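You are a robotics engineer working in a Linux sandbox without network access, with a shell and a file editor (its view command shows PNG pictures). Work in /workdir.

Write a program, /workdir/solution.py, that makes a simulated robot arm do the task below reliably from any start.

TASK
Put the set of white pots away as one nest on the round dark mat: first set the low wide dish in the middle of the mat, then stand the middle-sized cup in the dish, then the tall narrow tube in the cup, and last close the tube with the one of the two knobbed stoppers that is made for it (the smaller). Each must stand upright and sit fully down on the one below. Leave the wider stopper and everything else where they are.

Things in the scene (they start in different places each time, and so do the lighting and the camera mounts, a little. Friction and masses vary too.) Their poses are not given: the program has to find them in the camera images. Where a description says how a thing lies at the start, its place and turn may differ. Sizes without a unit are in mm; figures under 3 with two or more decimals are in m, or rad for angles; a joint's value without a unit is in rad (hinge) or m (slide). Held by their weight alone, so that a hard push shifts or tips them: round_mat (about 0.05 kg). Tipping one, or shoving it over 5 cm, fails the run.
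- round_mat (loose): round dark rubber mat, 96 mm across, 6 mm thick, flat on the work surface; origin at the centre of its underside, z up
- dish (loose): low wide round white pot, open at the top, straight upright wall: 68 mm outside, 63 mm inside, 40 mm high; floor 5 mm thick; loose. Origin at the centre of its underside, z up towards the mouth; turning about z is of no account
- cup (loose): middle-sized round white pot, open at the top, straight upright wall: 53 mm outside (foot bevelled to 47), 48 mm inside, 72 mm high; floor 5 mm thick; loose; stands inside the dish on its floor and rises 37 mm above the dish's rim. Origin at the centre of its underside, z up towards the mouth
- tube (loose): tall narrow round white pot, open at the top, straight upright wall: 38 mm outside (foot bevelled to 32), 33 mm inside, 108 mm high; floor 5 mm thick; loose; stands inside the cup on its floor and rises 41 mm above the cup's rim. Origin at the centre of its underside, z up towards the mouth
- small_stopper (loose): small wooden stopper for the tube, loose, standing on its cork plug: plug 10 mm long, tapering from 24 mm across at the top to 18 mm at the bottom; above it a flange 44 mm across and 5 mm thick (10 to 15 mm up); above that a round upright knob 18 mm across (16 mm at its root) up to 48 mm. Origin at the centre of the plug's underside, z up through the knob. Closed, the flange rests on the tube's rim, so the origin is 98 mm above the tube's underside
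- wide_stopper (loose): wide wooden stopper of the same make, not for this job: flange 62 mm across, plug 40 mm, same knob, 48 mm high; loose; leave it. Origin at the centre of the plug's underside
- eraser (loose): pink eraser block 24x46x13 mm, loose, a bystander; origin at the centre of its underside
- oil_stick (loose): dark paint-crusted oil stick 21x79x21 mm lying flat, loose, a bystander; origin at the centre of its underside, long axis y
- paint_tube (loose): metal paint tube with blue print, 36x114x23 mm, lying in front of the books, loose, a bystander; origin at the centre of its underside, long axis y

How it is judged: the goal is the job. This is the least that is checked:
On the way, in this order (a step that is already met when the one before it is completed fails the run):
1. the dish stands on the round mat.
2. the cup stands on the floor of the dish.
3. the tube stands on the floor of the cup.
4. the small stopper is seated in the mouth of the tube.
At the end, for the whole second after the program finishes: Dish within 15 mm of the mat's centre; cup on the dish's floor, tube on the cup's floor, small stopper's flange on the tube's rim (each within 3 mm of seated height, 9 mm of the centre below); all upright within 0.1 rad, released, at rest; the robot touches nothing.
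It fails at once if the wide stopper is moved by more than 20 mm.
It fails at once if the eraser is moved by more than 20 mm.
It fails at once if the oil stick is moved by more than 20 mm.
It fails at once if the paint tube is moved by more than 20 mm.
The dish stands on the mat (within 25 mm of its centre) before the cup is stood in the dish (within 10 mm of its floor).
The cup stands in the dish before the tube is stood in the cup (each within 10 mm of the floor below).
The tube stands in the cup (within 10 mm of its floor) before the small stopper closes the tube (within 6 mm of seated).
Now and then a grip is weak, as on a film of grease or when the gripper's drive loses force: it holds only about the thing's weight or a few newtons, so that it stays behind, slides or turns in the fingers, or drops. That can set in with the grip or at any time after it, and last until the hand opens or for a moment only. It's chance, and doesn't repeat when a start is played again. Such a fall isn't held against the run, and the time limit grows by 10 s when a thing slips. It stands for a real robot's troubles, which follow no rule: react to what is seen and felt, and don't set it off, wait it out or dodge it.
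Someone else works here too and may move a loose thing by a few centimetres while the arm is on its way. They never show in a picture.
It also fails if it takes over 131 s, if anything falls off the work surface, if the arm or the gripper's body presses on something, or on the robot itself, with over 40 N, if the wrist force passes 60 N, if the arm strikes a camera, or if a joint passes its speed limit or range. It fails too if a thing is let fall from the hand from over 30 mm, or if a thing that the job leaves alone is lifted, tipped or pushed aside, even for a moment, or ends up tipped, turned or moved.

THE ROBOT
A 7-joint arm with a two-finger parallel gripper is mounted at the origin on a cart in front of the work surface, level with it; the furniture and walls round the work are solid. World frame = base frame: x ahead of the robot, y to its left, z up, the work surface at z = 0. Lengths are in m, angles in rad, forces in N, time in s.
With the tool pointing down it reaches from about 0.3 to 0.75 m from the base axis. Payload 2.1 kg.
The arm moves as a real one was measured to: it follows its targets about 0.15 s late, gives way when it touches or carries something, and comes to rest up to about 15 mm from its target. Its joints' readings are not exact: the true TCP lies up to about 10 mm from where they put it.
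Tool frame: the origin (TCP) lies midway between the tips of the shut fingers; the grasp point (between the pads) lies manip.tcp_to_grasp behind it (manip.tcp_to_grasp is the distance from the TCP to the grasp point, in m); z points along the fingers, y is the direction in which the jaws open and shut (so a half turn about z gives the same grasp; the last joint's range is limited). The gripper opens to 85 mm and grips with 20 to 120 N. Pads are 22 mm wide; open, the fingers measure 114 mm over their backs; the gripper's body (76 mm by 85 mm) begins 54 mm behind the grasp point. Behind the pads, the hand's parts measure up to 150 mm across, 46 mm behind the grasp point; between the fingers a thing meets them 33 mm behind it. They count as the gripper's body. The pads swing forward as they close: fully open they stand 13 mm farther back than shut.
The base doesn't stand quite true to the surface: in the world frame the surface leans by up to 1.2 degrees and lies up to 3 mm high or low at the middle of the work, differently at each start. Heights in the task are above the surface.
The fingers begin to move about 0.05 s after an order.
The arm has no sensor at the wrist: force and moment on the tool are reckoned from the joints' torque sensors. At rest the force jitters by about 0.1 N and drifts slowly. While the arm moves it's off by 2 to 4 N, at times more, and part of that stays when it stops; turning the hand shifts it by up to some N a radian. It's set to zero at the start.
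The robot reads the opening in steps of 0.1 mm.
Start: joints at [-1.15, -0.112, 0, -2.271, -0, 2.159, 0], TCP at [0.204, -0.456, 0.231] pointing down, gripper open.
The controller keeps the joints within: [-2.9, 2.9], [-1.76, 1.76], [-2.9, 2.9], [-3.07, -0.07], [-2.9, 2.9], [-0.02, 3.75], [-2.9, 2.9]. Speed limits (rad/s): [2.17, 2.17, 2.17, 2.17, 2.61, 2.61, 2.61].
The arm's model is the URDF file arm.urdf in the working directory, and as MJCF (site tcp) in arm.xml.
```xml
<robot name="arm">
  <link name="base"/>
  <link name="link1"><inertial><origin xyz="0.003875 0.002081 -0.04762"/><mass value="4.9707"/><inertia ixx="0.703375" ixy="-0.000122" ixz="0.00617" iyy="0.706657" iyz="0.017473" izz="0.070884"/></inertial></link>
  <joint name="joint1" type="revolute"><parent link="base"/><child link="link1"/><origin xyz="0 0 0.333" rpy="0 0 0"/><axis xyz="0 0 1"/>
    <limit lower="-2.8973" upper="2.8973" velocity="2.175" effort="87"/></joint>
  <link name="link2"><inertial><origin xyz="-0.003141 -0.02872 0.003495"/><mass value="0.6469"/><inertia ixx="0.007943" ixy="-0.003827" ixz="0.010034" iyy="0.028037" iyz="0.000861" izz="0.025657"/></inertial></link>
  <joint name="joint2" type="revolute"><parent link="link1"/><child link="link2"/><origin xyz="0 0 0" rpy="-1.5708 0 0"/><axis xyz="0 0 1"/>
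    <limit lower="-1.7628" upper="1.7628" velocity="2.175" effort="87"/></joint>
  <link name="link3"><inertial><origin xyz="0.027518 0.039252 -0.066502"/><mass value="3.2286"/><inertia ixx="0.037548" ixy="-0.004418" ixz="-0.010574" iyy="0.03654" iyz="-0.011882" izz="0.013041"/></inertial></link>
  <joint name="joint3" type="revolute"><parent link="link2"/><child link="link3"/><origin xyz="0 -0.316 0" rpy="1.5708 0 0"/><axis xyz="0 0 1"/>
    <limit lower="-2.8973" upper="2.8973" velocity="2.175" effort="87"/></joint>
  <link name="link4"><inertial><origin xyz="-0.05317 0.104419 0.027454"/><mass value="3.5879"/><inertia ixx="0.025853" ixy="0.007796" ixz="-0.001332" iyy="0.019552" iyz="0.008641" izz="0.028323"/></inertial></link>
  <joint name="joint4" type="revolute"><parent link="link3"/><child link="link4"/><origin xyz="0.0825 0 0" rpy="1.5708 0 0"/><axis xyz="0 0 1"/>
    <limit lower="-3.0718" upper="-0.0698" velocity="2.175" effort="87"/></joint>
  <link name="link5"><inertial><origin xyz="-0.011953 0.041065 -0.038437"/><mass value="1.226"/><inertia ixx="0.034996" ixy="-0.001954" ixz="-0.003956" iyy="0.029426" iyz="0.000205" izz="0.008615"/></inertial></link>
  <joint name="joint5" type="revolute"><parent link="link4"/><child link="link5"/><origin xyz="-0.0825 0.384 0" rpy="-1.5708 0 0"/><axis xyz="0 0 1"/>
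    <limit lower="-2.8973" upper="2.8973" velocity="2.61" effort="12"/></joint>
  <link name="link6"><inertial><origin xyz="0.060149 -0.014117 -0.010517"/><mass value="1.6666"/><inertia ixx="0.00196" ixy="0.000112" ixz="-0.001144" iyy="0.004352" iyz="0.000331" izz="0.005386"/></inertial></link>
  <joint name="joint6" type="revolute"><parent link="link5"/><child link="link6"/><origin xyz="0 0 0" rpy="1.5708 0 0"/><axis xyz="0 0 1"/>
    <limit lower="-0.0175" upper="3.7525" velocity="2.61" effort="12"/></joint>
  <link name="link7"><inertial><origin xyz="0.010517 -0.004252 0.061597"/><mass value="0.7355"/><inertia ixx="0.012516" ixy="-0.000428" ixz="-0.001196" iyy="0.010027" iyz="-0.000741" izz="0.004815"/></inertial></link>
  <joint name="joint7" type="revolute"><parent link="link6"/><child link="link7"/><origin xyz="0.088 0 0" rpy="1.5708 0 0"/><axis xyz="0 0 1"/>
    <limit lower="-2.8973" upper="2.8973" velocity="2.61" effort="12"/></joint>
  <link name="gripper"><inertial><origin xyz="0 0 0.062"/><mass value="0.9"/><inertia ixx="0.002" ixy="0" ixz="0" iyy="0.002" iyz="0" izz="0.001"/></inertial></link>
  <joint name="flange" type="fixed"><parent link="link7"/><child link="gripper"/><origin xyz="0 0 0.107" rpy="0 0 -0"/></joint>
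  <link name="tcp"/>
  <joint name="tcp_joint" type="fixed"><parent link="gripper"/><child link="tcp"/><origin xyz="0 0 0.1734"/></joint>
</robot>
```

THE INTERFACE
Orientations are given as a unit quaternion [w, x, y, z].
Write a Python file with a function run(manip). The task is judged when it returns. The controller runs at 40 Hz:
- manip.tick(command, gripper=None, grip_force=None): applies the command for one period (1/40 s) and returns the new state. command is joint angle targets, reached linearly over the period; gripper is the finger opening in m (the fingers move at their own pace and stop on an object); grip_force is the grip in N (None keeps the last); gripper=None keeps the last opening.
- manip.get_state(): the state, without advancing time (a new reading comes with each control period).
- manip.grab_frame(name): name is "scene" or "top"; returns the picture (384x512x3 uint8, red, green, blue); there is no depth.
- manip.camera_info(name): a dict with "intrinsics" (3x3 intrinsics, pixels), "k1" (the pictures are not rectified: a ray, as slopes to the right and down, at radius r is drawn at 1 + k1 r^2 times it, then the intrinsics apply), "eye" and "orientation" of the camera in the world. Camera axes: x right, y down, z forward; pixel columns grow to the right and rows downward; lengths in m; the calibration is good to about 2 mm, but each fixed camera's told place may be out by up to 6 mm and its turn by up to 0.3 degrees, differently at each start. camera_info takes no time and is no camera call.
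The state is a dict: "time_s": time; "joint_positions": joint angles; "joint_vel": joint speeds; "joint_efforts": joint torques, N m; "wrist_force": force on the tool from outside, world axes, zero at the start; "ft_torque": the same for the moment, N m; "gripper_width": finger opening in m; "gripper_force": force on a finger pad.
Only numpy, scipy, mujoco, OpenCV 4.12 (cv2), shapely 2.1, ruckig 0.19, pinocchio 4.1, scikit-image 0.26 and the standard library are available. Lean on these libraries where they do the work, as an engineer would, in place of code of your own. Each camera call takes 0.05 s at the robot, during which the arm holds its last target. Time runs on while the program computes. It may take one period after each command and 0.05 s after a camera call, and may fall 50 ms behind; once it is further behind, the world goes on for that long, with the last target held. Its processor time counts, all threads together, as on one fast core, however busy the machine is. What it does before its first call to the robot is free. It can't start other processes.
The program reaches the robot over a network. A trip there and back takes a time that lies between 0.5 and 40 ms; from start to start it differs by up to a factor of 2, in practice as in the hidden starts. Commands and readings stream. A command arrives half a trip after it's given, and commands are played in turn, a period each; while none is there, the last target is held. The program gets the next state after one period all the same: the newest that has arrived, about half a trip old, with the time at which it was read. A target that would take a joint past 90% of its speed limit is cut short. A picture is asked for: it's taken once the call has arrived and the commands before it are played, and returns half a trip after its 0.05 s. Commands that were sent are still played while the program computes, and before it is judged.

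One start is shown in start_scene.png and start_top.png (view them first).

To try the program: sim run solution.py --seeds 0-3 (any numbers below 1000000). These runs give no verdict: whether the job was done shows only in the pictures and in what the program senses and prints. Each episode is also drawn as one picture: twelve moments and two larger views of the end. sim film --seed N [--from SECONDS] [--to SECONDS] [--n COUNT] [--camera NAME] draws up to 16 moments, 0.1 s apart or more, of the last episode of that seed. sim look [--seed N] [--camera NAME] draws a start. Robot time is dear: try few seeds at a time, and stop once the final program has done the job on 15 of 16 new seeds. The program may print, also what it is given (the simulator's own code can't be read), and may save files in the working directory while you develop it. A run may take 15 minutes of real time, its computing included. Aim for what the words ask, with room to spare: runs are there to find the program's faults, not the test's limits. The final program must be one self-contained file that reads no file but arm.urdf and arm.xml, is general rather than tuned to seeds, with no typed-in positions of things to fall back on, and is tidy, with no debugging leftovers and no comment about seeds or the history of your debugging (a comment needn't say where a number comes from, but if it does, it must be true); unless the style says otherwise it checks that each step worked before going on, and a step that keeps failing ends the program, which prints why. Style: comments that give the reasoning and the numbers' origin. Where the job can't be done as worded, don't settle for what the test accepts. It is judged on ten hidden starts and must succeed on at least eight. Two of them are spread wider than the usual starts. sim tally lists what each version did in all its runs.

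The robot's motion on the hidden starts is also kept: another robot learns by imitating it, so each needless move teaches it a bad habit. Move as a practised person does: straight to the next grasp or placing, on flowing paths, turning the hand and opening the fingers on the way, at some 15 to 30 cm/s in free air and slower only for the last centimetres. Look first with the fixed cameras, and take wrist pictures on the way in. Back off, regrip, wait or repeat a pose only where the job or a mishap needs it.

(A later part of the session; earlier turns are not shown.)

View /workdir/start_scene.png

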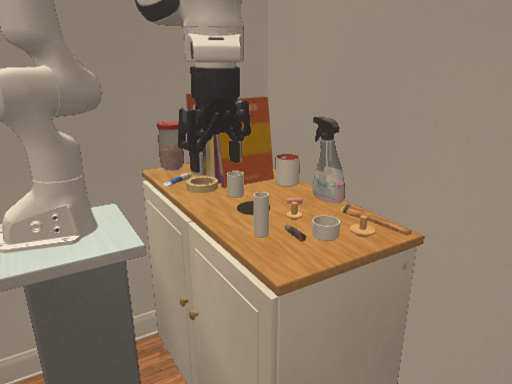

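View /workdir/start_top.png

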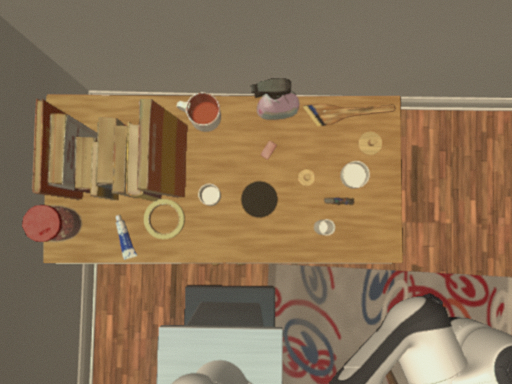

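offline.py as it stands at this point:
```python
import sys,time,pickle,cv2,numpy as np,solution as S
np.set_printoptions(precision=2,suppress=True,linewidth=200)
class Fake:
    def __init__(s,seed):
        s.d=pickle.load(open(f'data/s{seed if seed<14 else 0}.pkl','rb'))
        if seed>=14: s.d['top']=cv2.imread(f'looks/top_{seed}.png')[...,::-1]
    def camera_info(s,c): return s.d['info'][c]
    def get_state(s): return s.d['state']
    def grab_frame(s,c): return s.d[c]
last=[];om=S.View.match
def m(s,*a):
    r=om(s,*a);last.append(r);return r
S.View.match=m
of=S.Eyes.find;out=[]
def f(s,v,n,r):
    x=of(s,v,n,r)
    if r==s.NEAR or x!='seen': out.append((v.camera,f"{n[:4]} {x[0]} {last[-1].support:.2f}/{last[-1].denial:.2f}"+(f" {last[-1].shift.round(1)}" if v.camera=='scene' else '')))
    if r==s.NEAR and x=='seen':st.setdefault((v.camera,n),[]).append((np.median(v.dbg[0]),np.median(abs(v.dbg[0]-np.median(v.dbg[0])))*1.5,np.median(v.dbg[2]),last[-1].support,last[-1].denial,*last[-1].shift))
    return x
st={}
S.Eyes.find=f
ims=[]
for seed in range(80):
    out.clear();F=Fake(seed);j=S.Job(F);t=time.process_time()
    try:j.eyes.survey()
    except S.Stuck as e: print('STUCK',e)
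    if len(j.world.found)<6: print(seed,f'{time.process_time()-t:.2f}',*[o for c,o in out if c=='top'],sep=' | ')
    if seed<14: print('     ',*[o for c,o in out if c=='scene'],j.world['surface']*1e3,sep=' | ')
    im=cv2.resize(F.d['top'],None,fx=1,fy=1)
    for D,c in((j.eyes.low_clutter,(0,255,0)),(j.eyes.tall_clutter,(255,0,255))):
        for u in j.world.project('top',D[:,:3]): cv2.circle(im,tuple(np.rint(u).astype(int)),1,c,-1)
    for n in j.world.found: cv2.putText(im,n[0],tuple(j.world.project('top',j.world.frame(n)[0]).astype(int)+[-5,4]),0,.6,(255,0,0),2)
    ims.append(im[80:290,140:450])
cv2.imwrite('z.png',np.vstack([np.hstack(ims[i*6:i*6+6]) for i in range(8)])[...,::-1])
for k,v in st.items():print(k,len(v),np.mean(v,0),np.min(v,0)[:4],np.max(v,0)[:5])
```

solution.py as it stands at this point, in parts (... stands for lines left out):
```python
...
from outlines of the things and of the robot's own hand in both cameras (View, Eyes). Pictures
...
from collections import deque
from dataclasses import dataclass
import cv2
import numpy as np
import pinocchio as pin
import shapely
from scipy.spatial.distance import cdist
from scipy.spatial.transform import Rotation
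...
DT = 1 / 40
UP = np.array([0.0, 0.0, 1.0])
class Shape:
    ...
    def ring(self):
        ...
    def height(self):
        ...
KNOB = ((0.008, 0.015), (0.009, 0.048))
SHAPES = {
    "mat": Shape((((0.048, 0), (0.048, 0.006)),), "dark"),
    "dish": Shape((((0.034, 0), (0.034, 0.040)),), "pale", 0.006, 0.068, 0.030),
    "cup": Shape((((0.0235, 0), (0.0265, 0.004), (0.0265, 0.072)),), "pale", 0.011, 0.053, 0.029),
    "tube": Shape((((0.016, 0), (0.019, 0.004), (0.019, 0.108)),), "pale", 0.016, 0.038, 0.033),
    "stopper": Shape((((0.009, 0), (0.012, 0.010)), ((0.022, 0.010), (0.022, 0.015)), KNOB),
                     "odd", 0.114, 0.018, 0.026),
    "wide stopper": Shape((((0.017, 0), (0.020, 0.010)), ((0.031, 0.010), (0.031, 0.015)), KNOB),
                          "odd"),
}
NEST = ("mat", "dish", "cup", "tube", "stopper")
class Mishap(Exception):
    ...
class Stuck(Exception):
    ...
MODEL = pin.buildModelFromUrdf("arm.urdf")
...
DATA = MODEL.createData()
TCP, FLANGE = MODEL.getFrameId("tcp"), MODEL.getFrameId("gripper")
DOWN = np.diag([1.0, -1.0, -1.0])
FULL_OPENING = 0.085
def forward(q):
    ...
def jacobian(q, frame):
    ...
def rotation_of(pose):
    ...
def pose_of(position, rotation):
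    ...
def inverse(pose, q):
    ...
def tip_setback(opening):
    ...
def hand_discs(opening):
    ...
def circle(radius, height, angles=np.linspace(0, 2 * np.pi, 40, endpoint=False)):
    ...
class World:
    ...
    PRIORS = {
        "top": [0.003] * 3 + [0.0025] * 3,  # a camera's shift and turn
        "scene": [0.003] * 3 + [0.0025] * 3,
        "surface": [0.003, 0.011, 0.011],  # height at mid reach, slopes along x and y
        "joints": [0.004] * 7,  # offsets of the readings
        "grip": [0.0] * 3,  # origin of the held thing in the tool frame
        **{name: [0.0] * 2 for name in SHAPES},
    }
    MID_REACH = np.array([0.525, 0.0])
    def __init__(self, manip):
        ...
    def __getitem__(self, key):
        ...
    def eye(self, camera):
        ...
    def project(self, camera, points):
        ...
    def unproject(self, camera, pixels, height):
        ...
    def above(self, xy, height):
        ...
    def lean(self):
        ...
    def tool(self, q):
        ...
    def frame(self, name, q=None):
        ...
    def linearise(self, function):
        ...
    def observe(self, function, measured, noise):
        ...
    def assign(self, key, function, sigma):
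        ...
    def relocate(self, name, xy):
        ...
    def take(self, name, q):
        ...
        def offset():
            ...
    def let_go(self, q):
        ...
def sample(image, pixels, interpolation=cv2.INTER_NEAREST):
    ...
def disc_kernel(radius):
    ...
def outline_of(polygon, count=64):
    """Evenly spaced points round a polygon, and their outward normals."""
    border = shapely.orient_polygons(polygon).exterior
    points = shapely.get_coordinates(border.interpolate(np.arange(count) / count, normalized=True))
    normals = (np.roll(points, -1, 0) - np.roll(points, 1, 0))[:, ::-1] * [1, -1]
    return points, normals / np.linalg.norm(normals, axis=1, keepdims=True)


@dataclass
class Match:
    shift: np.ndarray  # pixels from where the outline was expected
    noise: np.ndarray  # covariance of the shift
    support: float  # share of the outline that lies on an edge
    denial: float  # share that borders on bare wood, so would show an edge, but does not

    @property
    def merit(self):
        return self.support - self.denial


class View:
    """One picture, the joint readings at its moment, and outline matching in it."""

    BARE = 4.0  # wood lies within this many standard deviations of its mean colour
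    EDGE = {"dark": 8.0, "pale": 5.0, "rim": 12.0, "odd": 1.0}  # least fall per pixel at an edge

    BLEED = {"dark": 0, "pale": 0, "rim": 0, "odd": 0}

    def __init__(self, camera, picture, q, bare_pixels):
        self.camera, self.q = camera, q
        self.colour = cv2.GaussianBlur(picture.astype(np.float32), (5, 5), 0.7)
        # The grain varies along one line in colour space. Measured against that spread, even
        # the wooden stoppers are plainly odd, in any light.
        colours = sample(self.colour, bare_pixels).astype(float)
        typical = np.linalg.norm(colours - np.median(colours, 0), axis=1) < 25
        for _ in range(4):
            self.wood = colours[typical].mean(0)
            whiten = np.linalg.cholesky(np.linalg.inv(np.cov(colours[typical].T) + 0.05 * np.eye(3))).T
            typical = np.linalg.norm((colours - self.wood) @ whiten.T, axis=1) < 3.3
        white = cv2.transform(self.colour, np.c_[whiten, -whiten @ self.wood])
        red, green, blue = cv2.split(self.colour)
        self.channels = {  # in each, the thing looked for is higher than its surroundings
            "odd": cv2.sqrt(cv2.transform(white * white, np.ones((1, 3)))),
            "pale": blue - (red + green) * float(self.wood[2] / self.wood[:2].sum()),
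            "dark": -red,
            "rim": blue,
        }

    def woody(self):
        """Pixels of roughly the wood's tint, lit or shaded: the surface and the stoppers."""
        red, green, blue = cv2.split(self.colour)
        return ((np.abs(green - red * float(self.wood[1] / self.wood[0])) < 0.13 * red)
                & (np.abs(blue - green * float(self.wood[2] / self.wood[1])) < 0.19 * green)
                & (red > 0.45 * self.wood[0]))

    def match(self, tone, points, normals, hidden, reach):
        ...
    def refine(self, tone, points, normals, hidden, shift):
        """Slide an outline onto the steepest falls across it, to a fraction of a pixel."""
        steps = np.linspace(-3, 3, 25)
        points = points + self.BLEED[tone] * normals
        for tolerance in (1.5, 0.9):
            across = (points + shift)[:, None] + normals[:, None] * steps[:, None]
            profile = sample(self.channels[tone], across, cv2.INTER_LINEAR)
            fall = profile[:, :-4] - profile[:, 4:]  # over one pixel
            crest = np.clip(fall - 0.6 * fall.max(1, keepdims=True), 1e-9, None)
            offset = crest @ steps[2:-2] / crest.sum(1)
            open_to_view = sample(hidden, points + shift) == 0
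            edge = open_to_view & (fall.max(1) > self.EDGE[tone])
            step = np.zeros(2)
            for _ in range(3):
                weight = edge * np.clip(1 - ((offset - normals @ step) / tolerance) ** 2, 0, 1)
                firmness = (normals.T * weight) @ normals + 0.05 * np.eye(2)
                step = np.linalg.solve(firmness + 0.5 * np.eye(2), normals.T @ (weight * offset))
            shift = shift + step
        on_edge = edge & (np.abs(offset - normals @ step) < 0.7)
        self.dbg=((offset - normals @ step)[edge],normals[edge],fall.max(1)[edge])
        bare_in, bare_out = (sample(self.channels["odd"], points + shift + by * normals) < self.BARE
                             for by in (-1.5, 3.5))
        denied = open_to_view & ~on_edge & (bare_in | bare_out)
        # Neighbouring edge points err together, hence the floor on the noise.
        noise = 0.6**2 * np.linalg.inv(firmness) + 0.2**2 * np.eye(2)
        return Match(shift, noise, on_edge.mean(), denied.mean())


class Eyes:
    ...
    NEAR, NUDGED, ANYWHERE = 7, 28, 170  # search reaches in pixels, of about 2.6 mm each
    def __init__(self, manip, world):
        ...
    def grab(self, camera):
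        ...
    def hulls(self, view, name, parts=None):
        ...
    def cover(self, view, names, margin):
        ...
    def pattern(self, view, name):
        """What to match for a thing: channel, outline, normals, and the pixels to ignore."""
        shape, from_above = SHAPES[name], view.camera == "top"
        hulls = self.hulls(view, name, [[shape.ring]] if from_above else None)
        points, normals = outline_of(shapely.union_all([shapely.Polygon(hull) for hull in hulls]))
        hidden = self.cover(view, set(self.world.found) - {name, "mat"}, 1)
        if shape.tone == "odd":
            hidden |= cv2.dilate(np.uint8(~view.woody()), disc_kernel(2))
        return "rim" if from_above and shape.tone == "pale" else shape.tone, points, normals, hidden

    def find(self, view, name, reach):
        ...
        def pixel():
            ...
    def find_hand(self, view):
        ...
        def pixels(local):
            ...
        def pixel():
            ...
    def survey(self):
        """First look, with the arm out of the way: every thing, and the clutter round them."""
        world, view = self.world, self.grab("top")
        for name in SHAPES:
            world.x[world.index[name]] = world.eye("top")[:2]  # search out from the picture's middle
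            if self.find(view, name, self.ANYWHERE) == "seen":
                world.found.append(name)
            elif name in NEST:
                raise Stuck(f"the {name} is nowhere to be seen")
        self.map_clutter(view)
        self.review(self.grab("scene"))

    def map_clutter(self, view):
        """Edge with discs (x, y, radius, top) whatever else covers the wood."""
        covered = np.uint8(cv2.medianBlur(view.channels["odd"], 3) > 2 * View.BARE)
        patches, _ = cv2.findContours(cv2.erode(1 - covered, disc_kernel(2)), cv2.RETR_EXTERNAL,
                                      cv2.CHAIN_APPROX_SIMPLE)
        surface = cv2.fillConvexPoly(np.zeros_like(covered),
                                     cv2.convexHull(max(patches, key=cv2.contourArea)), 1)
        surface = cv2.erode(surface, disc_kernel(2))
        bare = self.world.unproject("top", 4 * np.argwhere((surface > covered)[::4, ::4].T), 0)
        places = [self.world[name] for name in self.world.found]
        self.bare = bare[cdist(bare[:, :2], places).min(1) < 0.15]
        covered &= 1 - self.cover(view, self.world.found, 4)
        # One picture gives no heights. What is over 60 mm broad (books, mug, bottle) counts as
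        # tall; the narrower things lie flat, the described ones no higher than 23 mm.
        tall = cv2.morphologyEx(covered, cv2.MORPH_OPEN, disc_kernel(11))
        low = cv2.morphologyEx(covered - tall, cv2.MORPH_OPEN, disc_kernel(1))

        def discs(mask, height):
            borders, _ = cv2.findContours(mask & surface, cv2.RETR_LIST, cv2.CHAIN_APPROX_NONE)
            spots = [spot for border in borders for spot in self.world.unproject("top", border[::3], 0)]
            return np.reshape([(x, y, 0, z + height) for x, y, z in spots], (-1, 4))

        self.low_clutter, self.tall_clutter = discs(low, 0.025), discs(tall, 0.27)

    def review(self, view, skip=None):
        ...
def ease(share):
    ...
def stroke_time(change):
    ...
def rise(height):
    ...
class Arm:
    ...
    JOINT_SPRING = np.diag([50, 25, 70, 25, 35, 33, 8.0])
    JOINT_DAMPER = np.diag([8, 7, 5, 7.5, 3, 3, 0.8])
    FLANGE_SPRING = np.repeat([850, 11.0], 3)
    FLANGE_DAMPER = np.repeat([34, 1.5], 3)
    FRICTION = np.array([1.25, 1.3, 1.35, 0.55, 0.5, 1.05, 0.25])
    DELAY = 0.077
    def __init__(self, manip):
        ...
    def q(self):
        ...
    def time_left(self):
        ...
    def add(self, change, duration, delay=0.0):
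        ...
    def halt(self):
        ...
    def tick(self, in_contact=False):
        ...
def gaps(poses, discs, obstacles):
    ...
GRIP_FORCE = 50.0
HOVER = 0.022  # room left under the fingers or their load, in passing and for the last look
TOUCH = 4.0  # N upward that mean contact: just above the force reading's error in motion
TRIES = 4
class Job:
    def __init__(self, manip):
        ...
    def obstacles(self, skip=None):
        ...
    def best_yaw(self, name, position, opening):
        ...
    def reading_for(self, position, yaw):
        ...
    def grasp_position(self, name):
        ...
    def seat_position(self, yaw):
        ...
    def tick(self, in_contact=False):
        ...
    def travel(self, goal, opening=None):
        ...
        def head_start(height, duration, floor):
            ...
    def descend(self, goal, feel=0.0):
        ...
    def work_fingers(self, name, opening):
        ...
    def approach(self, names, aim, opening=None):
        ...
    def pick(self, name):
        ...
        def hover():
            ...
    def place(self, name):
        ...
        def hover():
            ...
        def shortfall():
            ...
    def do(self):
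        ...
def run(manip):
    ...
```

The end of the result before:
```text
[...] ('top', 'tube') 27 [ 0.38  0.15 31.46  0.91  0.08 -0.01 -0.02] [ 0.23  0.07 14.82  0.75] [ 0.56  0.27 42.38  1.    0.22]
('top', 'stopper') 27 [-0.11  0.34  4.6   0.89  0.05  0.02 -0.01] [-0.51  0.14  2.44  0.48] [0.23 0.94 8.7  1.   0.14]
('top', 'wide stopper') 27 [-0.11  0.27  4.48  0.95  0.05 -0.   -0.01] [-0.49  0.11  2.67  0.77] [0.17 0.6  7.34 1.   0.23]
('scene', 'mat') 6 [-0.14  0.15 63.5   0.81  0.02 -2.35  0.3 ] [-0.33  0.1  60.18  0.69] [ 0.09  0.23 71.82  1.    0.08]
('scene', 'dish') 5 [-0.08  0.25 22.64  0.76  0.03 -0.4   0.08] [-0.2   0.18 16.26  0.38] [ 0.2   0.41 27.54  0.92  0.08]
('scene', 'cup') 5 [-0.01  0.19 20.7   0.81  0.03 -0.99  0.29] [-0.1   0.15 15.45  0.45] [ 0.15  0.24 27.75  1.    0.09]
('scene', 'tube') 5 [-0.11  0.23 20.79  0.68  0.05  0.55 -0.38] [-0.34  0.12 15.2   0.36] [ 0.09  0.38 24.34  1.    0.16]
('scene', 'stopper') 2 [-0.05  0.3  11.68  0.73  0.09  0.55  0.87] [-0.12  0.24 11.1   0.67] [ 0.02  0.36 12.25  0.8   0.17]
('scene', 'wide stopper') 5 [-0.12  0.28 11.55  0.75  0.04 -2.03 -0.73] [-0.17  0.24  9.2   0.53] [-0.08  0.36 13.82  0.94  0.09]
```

```bash
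cd /workdir; python - <<'E'
s=open('solution.py').read()
s=s.replace('''        red, green, blue = cv2.split(self.colour)
        self.channels''','''        red, green, blue = cv2.split(picture.astype(np.float32))
        self.channels''')
s=s.replace('{"dark": 0, "pale": 0, "rim": 0, "odd": 0}','{"dark": -0.5, "pale": 0, "rim": 0.1, "odd": -0.1}')
open('solution.py','w').write(s)
E
OMP_NUM_THREADS=1 python offline.py; python -c "
import cv2,numpy as np
np.set_printoptions(linewidth=250)
for s,(x,y) in ((4,(309,175)),(6,(295,159)),(11,(350,212))):
    t=cv2.imread(f'looks/top_{s}.png');print(t[y,x-22:x+23,2])"
```

```text
STUCK the dish is nowhere to be seen
0 | 0.03 | mat s 1.00/0.00 | dish g 0.70/0.30
      | [-0.  0. -0.]
STUCK the dish is nowhere to be seen
1 | 0.03 | mat s 1.00/0.00 | dish g 0.70/0.30
      | [-0.  0.  0.]
      | mat s 1.00/0.00 [-2.7 -0. ] | dish s 0.92/0.00 [0.  0.4] | cup s 0.98/0.02 [-0.5 -1.1] | tube s 0.77/0.00 [-0.3  0.2] | stop s 0.70/0.12 [0.5 1.1] | wide s 0.81/0.00 [0.3 0.2] | [ 2.98  1.3  13.05]
STUCK the dish is nowhere to be seen
3 | 0.03 | mat s 1.00/0.00 | dish g 0.34/0.00
      | [-0.  0.  0.]
      | mat s 0.97/0.00 [ 1.4 -0.5] | dish s 0.70/0.16 [-0.3 -1.8] | cup s 0.75/0.00 [-0.2 -0. ] | tube s 0.81/0.00 [-0.6 -0.5] | stop s 0.56/0.12 [-0.2  0.7] | wide s 0.92/0.00 [-0.3  0.4] | [  1.76 -14.45 -13.92]
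      | mat s 1.00/0.00 [-0.6  1.8] | dish s 0.84/0.02 [-1.2 -1.1] | cup s 0.98/0.02 [-0.6 -0.6] | tube s 0.97/0.00 [-0.2 -0. ] | stop s 0.78/0.02 [0.5 0.6] | wide s 0.89/0.03 [0.5 0.5] | [ 1.   -0.91 17.96]
STUCK the dish is nowhere to be seen
6 | 0.03 | mat s 1.00/0.00 | dish g 0.38/0.00
      | [-0. -0.  0.]
      | mat s 0.81/0.02 [-0.4  0.3] | dish s 0.97/0.03 [-0.1 -1.7] | cup s 0.92/0.00 [-0.5  0.2] | tube s 0.78/0.00 [0.1 0.3] | stop h 0.36/0.12 [-4.8 -1.4] | wide s 0.30/0.05 [0.2 0.8] | [ 2.23 -0.95 14.61]
      | mat s 0.81/0.00 [-0.2 -1. ] | dish s 0.75/0.03 [-0.4 -1.6] | cup s 0.91/0.00 [-0.  -0.8] | tube s 0.78/0.00 [-0.2 -0.6] | stop h 0.09/0.03 [-4.9 -3.8] | wide s 0.70/0.06 [0.2 1.2] | [  2.16 -15.06  -6.35]
STUCK the cup is nowhere to be seen
9 | 0.04 | mat s 1.00/0.00 | dish s 0.84/0.16 | cup g 0.59/0.41 | cup g 0.59/0.41
      | [-0.    0.01 -0.  ]
STUCK the cup is nowhere to be seen
10 | 0.04 | mat s 1.00/0.00 | dish s 0.95/0.05 | cup g 0.64/0.36 | cup g 0.64/0.36
      | [-0. -0.  0.]
STUCK the dish is nowhere to be seen
11 | 0.03 | mat s 1.00/0.00 | dish g 0.72/0.28
      | [-0.  0.  0.]
      | mat s 1.00/0.00 [ 0.4 -0.5] | dish s 0.58/0.06 [ 0.2 -0.3] | cup s 0.69/0.00 [0.3 0.7] | tube s 0.92/0.00 [ 0.1 -1.2] | stop s 0.89/0.02 [0.2 0.7] | wide s 0.77/0.00 [-0.3  1.1] | [ 1.5  12.67 -7.17]
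      | mat s 1.00/0.00 [-2.1  0.1] | dish s 0.83/0.00 [-0.1 -0. ] | cup s 0.91/0.00 [-0.   1.1] | tube s 0.47/0.00 [-0.3 -0.3] | stop h 0.03/0.28 [-3.9  2.3] | wide s 0.91/0.09 [-0.2  0.6] | [ 0.24 -2.4   6.36]
STUCK the dish is nowhere to be seen
16 | 0.03 | mat s 1.00/0.00 | dish g 0.61/0.39 | dish g 0.61/0.39
STUCK the dish is nowhere to be seen
18 | 0.03 | mat s 1.00/0.00 | dish g 0.69/0.31 | dish g 0.69/0.31
STUCK the dish is nowhere to be seen
19 | 0.03 | mat s 1.00/0.00 | dish g 0.30/0.00
STUCK the dish is nowhere to be seen
38 | 0.03 | mat s 1.00/0.00 | dish g 0.58/0.42 | dish g 0.58/0.42
STUCK the dish is nowhere to be seen
41 | 0.03 | mat s 1.00/0.00 | dish g 0.70/0.30
STUCK the dish is nowhere to be seen
43 | 0.03 | mat s 1.00/0.00 | dish g 0.67/0.33
STUCK the dish is nowhere to be seen
45 | 0.03 | mat s 1.00/0.00 | dish g 0.64/0.36 | dish g 0.64/0.36
47 | 0.11 | mat s 1.00/0.00 | dish s 0.92/0.08 | cup s 1.00/0.00 | tube s 1.00/0.00 | stop s 0.78/0.22 | wide g 0.70/0.30 | wide g 0.70/0.30
STUCK the dish is nowhere to be seen
55 | 0.03 | mat s 1.00/0.00 | dish g 0.36/0.00
STUCK the dish is nowhere to be seen
72 | 0.03 | mat s 1.00/0.00 | dish g 0.72/0.28
STUCK the dish is nowhere to be seen
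75 | 0.03 | mat s 1.00/0.00 | dish g 0.39/0.00
STUCK the dish is nowhere to be seen
76 | 0.03 | mat s 1.00/0.00 | dish g 0.64/0.36 | dish g 0.64/0.36
('top', 'mat') 80 [-0.01  0.1  51.77  1.    0.   -0.01  0.01] [-0.34  0.06 35.58  0.98] [ 0.43  0.15 63.09  1.    0.  ]
('top', 'dish') 64 [ 0.01  0.22 51.57  0.89  0.11  0.    0.06] [-0.24  0.08 34.19  0.7 ] [ 0.29  0.37 63.28  1.    0.27]
('top', 'cup') 62 [ 0.09  0.18 48.64  0.95  0.05  0.    0.01] [-0.25  0.1  33.44  0.8 ] [ 0.32  0.4  60.21  1.    0.2 ]
('top', 'tube') 62 [ 0.19  0.15 46.78  0.99  0.01 -0.   -0.  ] [ 0.02  0.09 19.67  0.89] [ 0.39  0.27 61.89  1.    0.08]
('top', 'stopper') 61 [-0.06  0.29  4.67  0.94  0.05 -0.    0.  ] [-0.39  0.13  2.47  0.47] [0.33 0.86 8.14 1.   0.22]
('top', 'wide stopper') 60 [-0.06  0.27  4.76  0.95  0.05 -0.   -0.  ] [-0.44  0.11  2.63  0.84] [0.29 0.53 9.31 1.   0.16]
('scene', 'mat') 11 [ 0.2   0.26 81.06  0.79  0.03 -0.58 -0.28] [ 0.06  0.12 44.04  0.27] [ 0.38  0.55 95.69  1.    0.19]
('scene', 'dish') 10 [-0.07  0.25 30.88  0.75  0.03 -0.35  0.02] [-0.23  0.16 23.35  0.38] [ 0.23  0.39 39.33  0.97  0.16]
('scene', 'cup') 10 [-0.01  0.2  29.23  0.84  0.02  0.02  0.21] [-0.1   0.1  21.86  0.45] [ 0.13  0.29 39.46  1.    0.11]
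('scene', 'tube') 12 [-0.08  0.28 27.88  0.65  0.05 -0.4  -0.76] [-0.32  0.16 21.89  0.33] [ 0.08  0.52 36.22  0.97  0.17]
('scene', 'stopper') 4 [ 0.04  0.37 11.7   0.73  0.07  0.26  0.77] [-0.    0.27 10.43  0.56] [ 0.1   0.55 13.11  0.89  0.12]
('scene', 'wide stopper') 9 [-0.02  0.28 10.33  0.74  0.04 -1.19 -0.01] [-0.2   0.21  5.31  0.3 ] [ 0.1   0.38 13.51  0.92  0.09]
[155 155 151 118  66  30  24  24  28  27  25  31  26  27  28  25  14  33  22  23  25  23  30  25  25  20  21  28  19  30  23  27  22  19  22  21  21  21  25  56 116 147 145 145 147]
[149 153 153 150 123  81  50  50  51  49  49  47  48  54  47  47  48  53  51  48  49  55  50  49  50  49  49  43  49  51  52  45  47  53  50  49  47  54  43  54  82 123 141 139 141]
[165 165 168 160 128  67  30  21  32  28  24  30  27  27  23  28  33  29  21  30  29  27  25  30  21  33  26  30  31  24  31  32  24  31  33  28  24  28  25  29  46  98 147 171 170]
```

```bash
cd /workdir; python - <<'E'
s=open('solution.py').read()
a=s.index("            crest = np.clip");b=s.index("            step = np.zeros(2)")
s=s[:a]+'''            # Of two edges close together, such as a pot's rim and its floor, take the nearer.
            peak = middles[(fall / (1 + (middles / tolerance) ** 2 / 2)).argmax(1)]
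            fall = fall * (np.abs(middles - peak[:, None]) < 1.1)
            crest = np.clip(fall - 0.6 * fall.max(1, keepdims=True), 1e-9, None)
            offset = crest @ middles / crest.sum(1)
            open_to_view = sample(hidden, points + shift) == 0
            edge = open_to_view & (fall.max(1) > self.EDGE[tone])
'''+s[b:]
s=s.replace("        points = points + self.BLEED","        middles = steps[2:-2]\n        points = points + self.BLEED")
s=s.replace('"dark": -0.5, "pale": 0, "rim": 0.1,','"dark": -0.4, "pale": 0, "rim": 0.2,')
open('solution.py','w').write(s)
E
OMP_NUM_THREADS=1 python offline.py
```

View /workdir/z.png

```text
      | mat s 0.64/0.00 [-2.1 -1.5] | dish s 1.00/0.00 [ 0.1 -0.7] | cup s 1.00/0.00 [0.3 0.4] | tube s 0.70/0.00 [0.3 0.6] | stop s 0.41/0.03 [0.3 0.6] | wide s 0.91/0.00 [0.5 0.7] | [ 3.82 -8.7  16.48]
      | mat s 1.00/0.00 [ 2.5 -0.6] | dish s 1.00/0.00 [-0.7 -0.9] | cup s 1.00/0.00 [0.1 0.3] | tube s 0.78/0.00 [-0.2  0.3] | stop s 1.00/0.00 [0.  0.7] | wide h 0.16/0.05 [0.2 0.6] | [ 1.14 -8.63  4.53]
      | mat s 1.00/0.00 [-2.7 -0.1] | dish s 0.81/0.00 [-0.1  0.4] | cup s 0.98/0.02 [-0.4 -1. ] | tube h 0.20/0.25 [ 4.2 -3.9] | stop g 0.20/0.16 [-3.3  3.2] | wide s 0.81/0.00 [0.2 0.1] | [1.73 8.86 9.91]
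      | mat s 0.86/0.03 [-1.9 -0.5] | dish s 0.98/0.02 [-0.  -0.1] | cup s 0.84/0.00 [-0.4 -0.4] | tube s 0.42/0.00 [-0.1 -2.1] | stop s 1.00/0.00 [-0.1  1.1] | wide s 0.84/0.00 [0.3 0.5] | [ 2.29 16.17  5.77]
      | mat s 1.00/0.00 [ 1.4 -0.5] | dish s 0.70/0.16 [-0.3 -1.8] | cup s 0.75/0.00 [-0.3 -0. ] | tube s 0.83/0.00 [-0.5 -0.5] | stop s 0.66/0.05 [-0.2  0.9] | wide s 0.92/0.00 [-0.3  0.3] | [  1.79 -15.12 -15.78]
      | mat s 1.00/0.00 [-0.6  1.8] | dish s 0.84/0.02 [-1.2 -1.1] | cup s 1.00/0.00 [-0.6 -0.6] | tube s 0.97/0.00 [-0.2 -0.1] | stop s 0.80/0.00 [0.4 0.6] | wide s 0.92/0.00 [0.5 0.6] | [ 1.05 -1.14 18.15]
      | mat s 1.00/0.00 [-1.4 -2.2] | dish s 0.86/0.02 [-0.5 -1.6] | cup s 0.89/0.00 [-0.3  0. ] | tube s 1.00/0.00 [-0.3 -1. ] | stop s 0.81/0.00 [-0.   0.5] | wide s 0.86/0.03 [0.3 0.4] | [  4.73 -12.74   3.28]
      | mat s 0.83/0.00 [-0.5  0.3] | dish s 0.98/0.02 [-0.3 -1.7] | cup s 0.92/0.00 [-0.3  0.2] | tube s 0.78/0.00 [0.2 0.2] | stop h 0.44/0.12 [-4.5 -1.5] | wide s 0.33/0.02 [0.5 0.8] | [ 2.28 -0.88 14.32]
      | mat s 0.83/0.00 [-0.2 -1. ] | dish s 0.75/0.03 [-0.5 -1.7] | cup s 0.91/0.00 [ 0.  -0.9] | tube s 0.78/0.00 [-0.2 -0.6] | stop h 0.14/0.05 [-4.8 -4.1] | wide s 0.77/0.03 [0.2 1.2] | [  2.26 -15.58  -6.64]
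      | mat s 1.00/0.00 [-2.3 -0.3] | dish s 0.59/0.03 [-0.9 -0.7] | cup s 0.78/0.00 [-0.3  0.2] | tube s 0.75/0.00 [-0.4 -0.7] | stop h 0.02/0.14 [ 7.1 -1.6] | wide s 0.86/0.00 [-0.1  0.4] | [ 2.27 -3.21 -0.31]
      | mat s 1.00/0.00 [ 0.2 -1.5] | dish s 0.91/0.09 [0.  0.3] | cup s 0.80/0.00 [-0.6 -0.9] | tube s 0.86/0.00 [-0.2  0. ] | stop s 0.28/0.00 [0.3 0.5] | wide s 0.95/0.05 [0.6 0.9] | [ 3.36 -3.46  4.43]
      | mat s 1.00/0.00 [1.2 0.1] | dish s 0.73/0.03 [-0.2  0.5] | cup s 1.00/0.00 [-0.3 -0.4] | tube s 0.70/0.00 [ 0.1 -0.2] | stop s 0.56/0.00 [-0.3  0.7] | wide s 0.83/0.00 [-0.   0.2] | [-0.66  3.65 -8.61]
      | mat s 1.00/0.00 [ 0.4 -0.5] | dish s 0.58/0.06 [-0.  -0.2] | cup s 0.69/0.00 [0.2 0.7] | tube s 0.92/0.00 [ 0.3 -1.2] | stop s 0.94/0.00 [0.3 0.6] | wide s 0.78/0.00 [-0.1  1.1] | [ 1.56 12.61 -7.31]
      | mat s 1.00/0.00 [-2.  0.] | dish s 0.81/0.02 [-0.4 -0.1] | cup s 0.92/0.00 [0.3 1.2] | tube s 0.48/0.00 [-0.1 -0.5] | stop h 0.06/0.23 [-3.4  3. ] | wide s 0.97/0.03 [0.  0.7] | [ 0.52 -1.76  6.85]
('top', 'mat') 80 [-0.11  0.1  51.76  1.    0.   -0.01  0.01] [-0.42  0.06 35.33  0.98] [ 0.31  0.16 63.21  1.    0.  ]
('top', 'dish') 80 [ 0.03  0.15 50.26  0.99  0.01 -0.01  0.01] [-0.21  0.09 33.63  0.88] [ 0.32  0.26 62.3   1.    0.12]
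('top', 'cup') 80 [ 0.05  0.15 48.33  1.    0.   -0.    0.  ] [-0.17  0.08 32.63  0.97] [ 0.24  0.27 60.46  1.    0.03]
('top', 'tube') 80 [ 0.1   0.15 46.62  1.    0.   -0.   -0.  ] [-0.05  0.1  19.28  0.94] [ 0.27  0.27 62.57  1.    0.05]
('top', 'stopper') 79 [-0.05  0.25  4.6   0.96  0.03 -0.    0.  ] [-0.37  0.11  2.48  0.62] [0.34 0.58 8.12 1.   0.2 ]
('top', 'wide stopper') 79 [-0.06  0.25  4.66  0.96  0.04 -0.01 -0.  ] [-0.43  0.13  2.57  0.78] [0.27 0.51 9.26 1.   0.22]
('scene', 'mat') 20 [ 0.1   0.22 81.71  0.82  0.01 -0.62 -0.65] [-0.07  0.1  44.3   0.23] [ 0.31  0.57 96.    1.    0.14]
('scene', 'dish') 19 [-0.07  0.23 32.96  0.82  0.03 -0.54 -0.34] [-0.33  0.16 23.35  0.58] [ 0.23  0.41 40.68  1.    0.16]
('scene', 'cup') 17 [-0.02  0.17 31.14  0.87  0.01 -0.05  0.08] [-0.16  0.09 21.86  0.45] [ 0.14  0.28 39.66  1.    0.11]
('scene', 'tube') 19 [-0.06  0.25 29.16  0.67  0.03 -0.43 -0.64] [-0.35  0.11 20.67  0.34] [ 0.14  0.58 38.35  1.    0.14]
('scene', 'stopper') 9 [ 0.03  0.31 11.26  0.72  0.01  0.08  0.66] [-0.1   0.18  5.54  0.28] [ 0.13  0.51 18.67  1.    0.05]
('scene', 'wide stopper') 15 [-0.03  0.25 10.32  0.82  0.01 -0.57  0.19] [-0.21  0.19  5.3   0.33] [ 0.14  0.38 17.62  0.97  0.05]
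```

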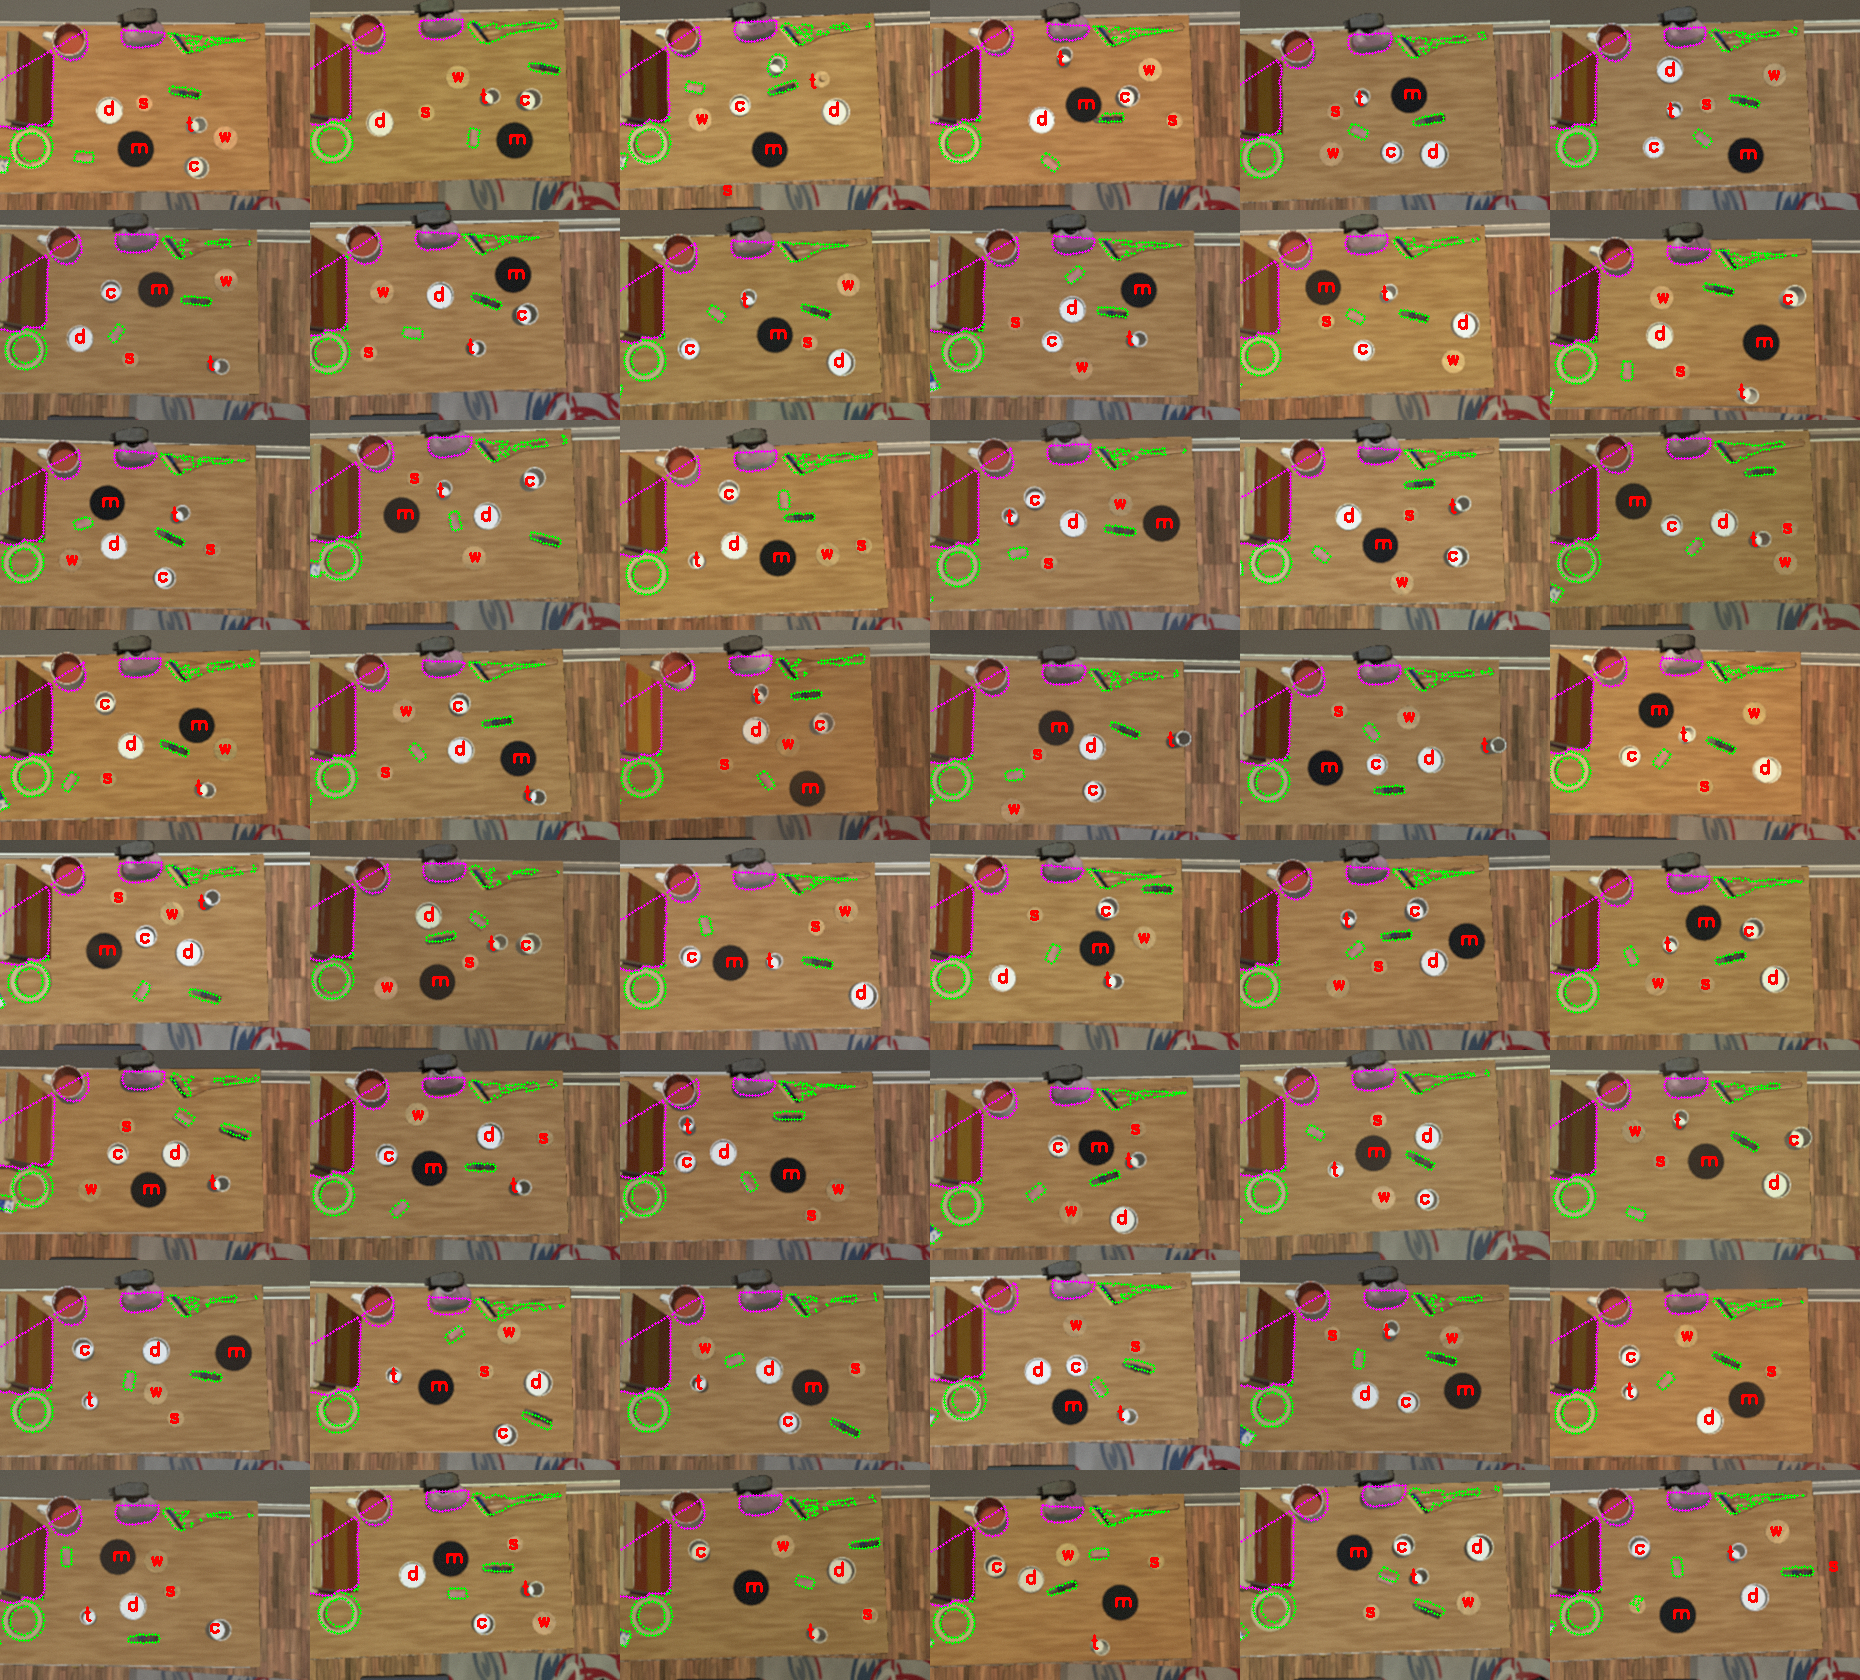

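```bash
cd /workdir; python - <<'E'
s=open('solution.py').read()
s=s.replace('''        self.channels = {''','''        pale = blue - (red + green) * float(self.wood[2] / self.wood[:2].sum())
        self.channels = {''')
s=s.replace('''"pale": blue - (red + green) * float(self.wood[2] / self.wood[:2].sum()),''','''"pale": pale,''')
s=s.replace('"rim": blue,','"rim": blue + 2 * pale,').replace('"rim": 12.0','"rim": 22.0')
s=s.replace('''would show an edge, but does not
''','''would show an edge, but does not
    contrast: float  # 0 to 1; tells a white rim from a bright stopper of nearly its size
''').replace("return self.support - self.denial","return self.support * (0.7 + 0.3 * self.contrast) - self.denial")
s=s.replace("        return Match(shift, noise, on_edge.mean(), denied.mean())","        contrast = np.tanh(fall.max(1) @ on_edge / max(on_edge.sum(), 1) / (4 * self.EDGE[tone]))\n        return Match(shift, noise, on_edge.mean(), denied.mean(), contrast)")
a=s.index("    def map_clutter");b=s.index("        covered &= 1")
s=s[:a]+'''    def map_surface(self, view):
        """The surface is the hull of the largest patch of bare wood."""
        patches, _ = cv2.findContours(cv2.erode(1 - view.covered(), disc_kernel(2)),
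                                      cv2.RETR_EXTERNAL, cv2.CHAIN_APPROX_SIMPLE)
        hull = cv2.convexHull(max(patches, key=cv2.contourArea))
        self.surface = cv2.fillConvexPoly(self.cover(view, (), 0), hull, 1)
        # A tall pot at the edge has its rim drawn beyond it.
        self.off_surface = 1 - cv2.dilate(self.surface, disc_kernel(12))

    def map_clutter(self, view):
        """Edge with discs (x, y, radius, top) whatever else covers the wood."""
        covered, surface = view.covered(), cv2.erode(self.surface, disc_kernel(2))
        bare = self.world.unproject("top", 4 * np.argwhere((surface > covered)[::4, ::4].T), 0)
        places = [self.world[name] for name in self.world.found]
        self.bare = bare[cdist(bare[:, :2], places).min(1) < 0.15]
'''+s[b:]
s=s.replace('''    def woody(self):''','''    def covered(self):
        """Mask of what is clearly not bare wood."""
        return np.uint8(cv2.medianBlur(self.channels["odd"], 3) > 2 * self.BARE)

    def woody(self):''')
s=s.replace('''self.grab("top")
        for name in SHAPES:''','''self.grab("top")
        self.map_surface(view)
        for name in SHAPES:''')
s=s.replace('''        if shape.tone == "odd":''','''        if from_above:
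            hidden |= self.off_surface
        if shape.tone == "odd":''')
open('solution.py','w').write(s)
s=open('offline.py').read()
s=s.replace("    return x\nst","""    if r==s.NEAR and x=='seen' and 'stop' in n:
        m=cv2.erode(s.cover(v,[n],0),S.disc_kernel(1))>0;c=v.colour[m];w=v.wood
        tint.setdefault(v.camera,[]).append(np.percentile(np.c_[c[:,1]/c[:,0]-w[1]/w[0],c[:,2]/c[:,1]-w[2]/w[1],c[:,0]/w[0]],[3,97],axis=0))
    if r==s.NEAR and x=='seen' and n=='cup':
        m=cv2.erode(s.cover(v,[n],0),S.disc_kernel(2))>0;c=v.colour[m];w=v.wood
        tint.setdefault(v.camera+'cup',[]).append(np.percentile(np.c_[c[:,1]/c[:,0]-w[1]/w[0],c[:,2]/c[:,1]-w[2]/w[1],c[:,0]/w[0]],[20,80],axis=0))
    return x
tint={}
st""")
s=s.replace("if len(j.world.found)<6:","if len(j.world.found)<6 or min(float(o.split()[2][:4]) for c,o in out if c=='top')<.8:")
s+="for k,v in tint.items():print(k,np.min(v,(0,1)),np.max(v,(0,1)))\n"
open('offline.py','w').write(s)
E
OMP_NUM_THREADS=1 python offline.py
```

```text
      | mat s 0.64/0.00 [-2.1 -1.5] | dish s 1.00/0.00 [ 0.2 -0.7] | cup s 1.00/0.00 [0.3 0.4] | tube s 0.70/0.00 [0.3 0.6] | stop s 0.41/0.03 [0.3 0.6] | wide s 0.89/0.00 [0.5 0.7] | [ 3.78 -8.36 16.55]
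      | mat s 1.00/0.00 [ 2.5 -0.6] | dish s 1.00/0.00 [-0.7 -0.9] | cup s 1.00/0.00 [0.1 0.3] | tube s 0.78/0.00 [-0.1  0.3] | stop s 1.00/0.00 [0.  0.7] | wide h 0.16/0.05 [0.2 0.6] | [ 1.17 -8.95  4.73]
      | mat s 1.00/0.00 [-2.7 -0.1] | dish s 0.92/0.00 [-0.   0.5] | cup s 0.98/0.02 [-0.4 -1. ] | tube s 0.80/0.00 [-0.3  0.1] | stop s 0.80/0.03 [0.5 1.1] | wide s 0.81/0.00 [0.2 0.2] | [ 2.97  0.93 13.22]
      | mat s 0.86/0.03 [-1.9 -0.5] | dish s 0.98/0.02 [-0.  -0.1] | cup s 0.84/0.00 [-0.4 -0.4] | tube s 0.42/0.00 [-0.1 -2.1] | stop s 1.00/0.00 [-0.1  1. ] | wide s 0.84/0.00 [0.3 0.5] | [ 2.28 16.23  5.87]
      | mat s 1.00/0.00 [ 1.4 -0.5] | dish s 0.72/0.14 [-0.3 -1.8] | cup s 0.75/0.00 [-0.3 -0. ] | tube s 0.83/0.00 [-0.5 -0.5] | stop s 0.66/0.05 [-0.3  0.9] | wide s 0.92/0.00 [-0.3  0.3] | [  1.75 -14.83 -15.43]
      | mat s 1.00/0.00 [-0.6  1.8] | dish s 0.84/0.02 [-1.2 -1.1] | cup s 1.00/0.00 [-0.6 -0.6] | tube s 0.97/0.00 [-0.2 -0.1] | stop s 0.80/0.00 [0.3 0.6] | wide s 0.92/0.00 [0.5 0.5] | [ 1.06 -1.   18.13]
      | mat s 1.00/0.00 [-1.4 -2.2] | dish s 0.86/0.02 [-0.5 -1.6] | cup s 0.89/0.00 [-0.2  0. ] | tube s 1.00/0.00 [-0.2 -0.9] | stop s 0.81/0.00 [-0.   0.5] | wide s 0.86/0.03 [0.3 0.3] | [  4.75 -12.56   3.44]
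      | mat s 0.83/0.00 [-0.5  0.3] | dish s 0.98/0.02 [-0.2 -1.7] | cup s 0.92/0.00 [-0.3  0.3] | tube s 0.78/0.00 [0.2 0.2] | stop h 0.44/0.14 [-4.6 -1.5] | wide s 0.33/0.02 [0.4 0.8] | [ 2.27 -0.47 14.64]
      | mat s 0.83/0.00 [-0.2 -1. ] | dish s 0.75/0.03 [-0.4 -1.6] | cup s 0.91/0.00 [ 0.  -0.9] | tube s 0.78/0.00 [-0.2 -0.6] | stop h 0.11/0.03 [-4.9 -3.8] | wide s 0.77/0.03 [0.1 1.2] | [  2.25 -15.3   -6.38]
      | mat s 1.00/0.00 [-2.3 -0.3] | dish s 0.59/0.03 [-0.8 -0.7] | cup s 0.78/0.00 [-0.3  0.2] | tube s 0.75/0.00 [-0.4 -0.7] | stop h 0.02/0.14 [ 7.1 -1.7] | wide s 0.84/0.02 [-0.2  0.4] | [ 2.24 -2.87 -0.2 ]
      | mat s 1.00/0.00 [ 0.2 -1.5] | dish s 0.91/0.09 [0.1 0.3] | cup s 0.80/0.00 [-0.6 -0.9] | tube s 0.86/0.00 [-0.2  0. ] | stop s 0.28/0.00 [0.2 0.5] | wide s 0.95/0.05 [0.5 0.9] | [ 3.36 -3.45  4.42]
      | mat s 1.00/0.00 [1.2 0.1] | dish s 0.73/0.03 [-0.1  0.5] | cup s 1.00/0.00 [-0.2 -0.4] | tube s 0.70/0.00 [ 0.1 -0.2] | stop s 0.56/0.00 [-0.3  0.7] | wide s 0.81/0.02 [-0.1  0.2] | [-0.65  3.84 -8.53]
      | mat s 1.00/0.00 [ 0.4 -0.5] | dish s 0.58/0.06 [ 0.  -0.2] | cup s 0.69/0.00 [0.2 0.8] | tube s 0.92/0.00 [ 0.2 -1.2] | stop s 0.94/0.00 [0.3 0.6] | wide s 0.78/0.00 [-0.2  1.1] | [ 1.51 12.85 -7.15]
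      | mat s 1.00/0.00 [-2.  0.] | dish s 0.83/0.00 [-0.3 -0.1] | cup s 0.92/0.00 [0.2 1.2] | tube s 0.48/0.00 [-0.1 -0.5] | stop h 0.05/0.25 [-3.4  2.8] | wide s 0.97/0.03 [-0.   0.6] | [ 0.52 -1.95  6.88]
19 | 0.11 | mat s 1.00/0.00 | dish s 1.00/0.00 | cup s 1.00/0.00 | tube s 1.00/0.00 | stop s 0.95/0.05 | wide g 0.73/0.27
23 | 0.12 | mat s 1.00/0.00 | dish s 0.75/0.23 | cup s 1.00/0.00 | tube s 0.94/0.05 | stop s 1.00/0.00 | wide s 0.94/0.06
47 | 0.12 | mat s 1.00/0.00 | dish s 0.98/0.02 | cup s 1.00/0.00 | tube s 1.00/0.00 | stop s 0.77/0.23 | wide s 0.80/0.20
75 | 0.13 | mat s 1.00/0.00 | dish s 0.92/0.08 | cup s 1.00/0.00 | tube s 1.00/0.00 | stop s 0.73/0.11 | wide s 1.00/0.00
('top', 'mat') 80 [-0.11  0.1  51.76  1.    0.   -0.01  0.01] [-0.42  0.06 35.33  0.98] [ 0.31  0.16 63.21  1.    0.  ]
('top', 'dish') 80 [  0.07   0.15 117.23   0.99   0.01  -0.01   0.  ] [-0.21  0.09 73.61  0.75] [  0.4    0.29 143.78   1.     0.23]
('top', 'cup') 80 [  0.07   0.14 112.55   1.     0.    -0.     0.  ] [-0.14  0.07 75.94  0.97] [  0.26   0.22 148.87   1.     0.03]
('top', 'tube') 80 [  0.1    0.16 109.19   1.     0.    -0.    -0.01] [-0.03  0.09 67.68  0.94] [  0.28   0.3  145.08   1.     0.05]
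('top', 'stopper') 79 [-0.06  0.25  4.58  0.97  0.03 -0.   -0.  ] [-0.38  0.11  2.48  0.73] [0.33 0.51 8.11 1.   0.23]
('top', 'wide stopper') 78 [-0.05  0.25  4.66  0.96  0.04 -0.   -0.  ] [-0.41  0.13  2.57  0.8 ] [0.26 0.54 9.24 1.   0.2 ]
('scene', 'mat') 20 [ 0.1   0.22 81.71  0.83  0.01 -0.62 -0.65] [-0.07  0.09 44.92  0.25] [ 0.31  0.6  96.    1.    0.14]
('scene', 'dish') 19 [-0.08  0.23 32.97  0.83  0.02 -0.48 -0.34] [-0.32  0.17 23.35  0.58] [ 0.23  0.4  40.83  1.    0.14]
('scene', 'cup') 18 [-0.01  0.2  30.96  0.84  0.01  0.06 -0.11] [-0.15  0.1  22.01  0.44] [ 0.14  0.66 39.48  1.    0.12]
('scene', 'tube') 20 [-0.06  0.24 29.35  0.68  0.03 -0.42 -0.54] [-0.34  0.11 21.95  0.34] [ 0.14  0.5  38.57  1.    0.14]
('scene', 'stopper') 10 [ 0.02  0.32 11.18  0.72  0.01  0.1   0.72] [-0.11  0.17  5.54  0.28] [ 0.15  0.53 18.45  1.    0.05]
('scene', 'wide stopper') 15 [-0.03  0.25 10.3   0.81  0.02 -0.59  0.18] [-0.21  0.17  5.23  0.33] [ 0.12  0.38 17.58  0.97  0.05]
topcup [0.11 0.16 0.55] [0.29 0.43 1.49]
top [-0.    0.01  0.64] [0.13 0.11 1.39]
scenecup [-0.01  0.06  0.59] [0.23 0.35 1.03]
scene [-0.07 -0.04  0.54] [0.23 0.32 1.28]
```

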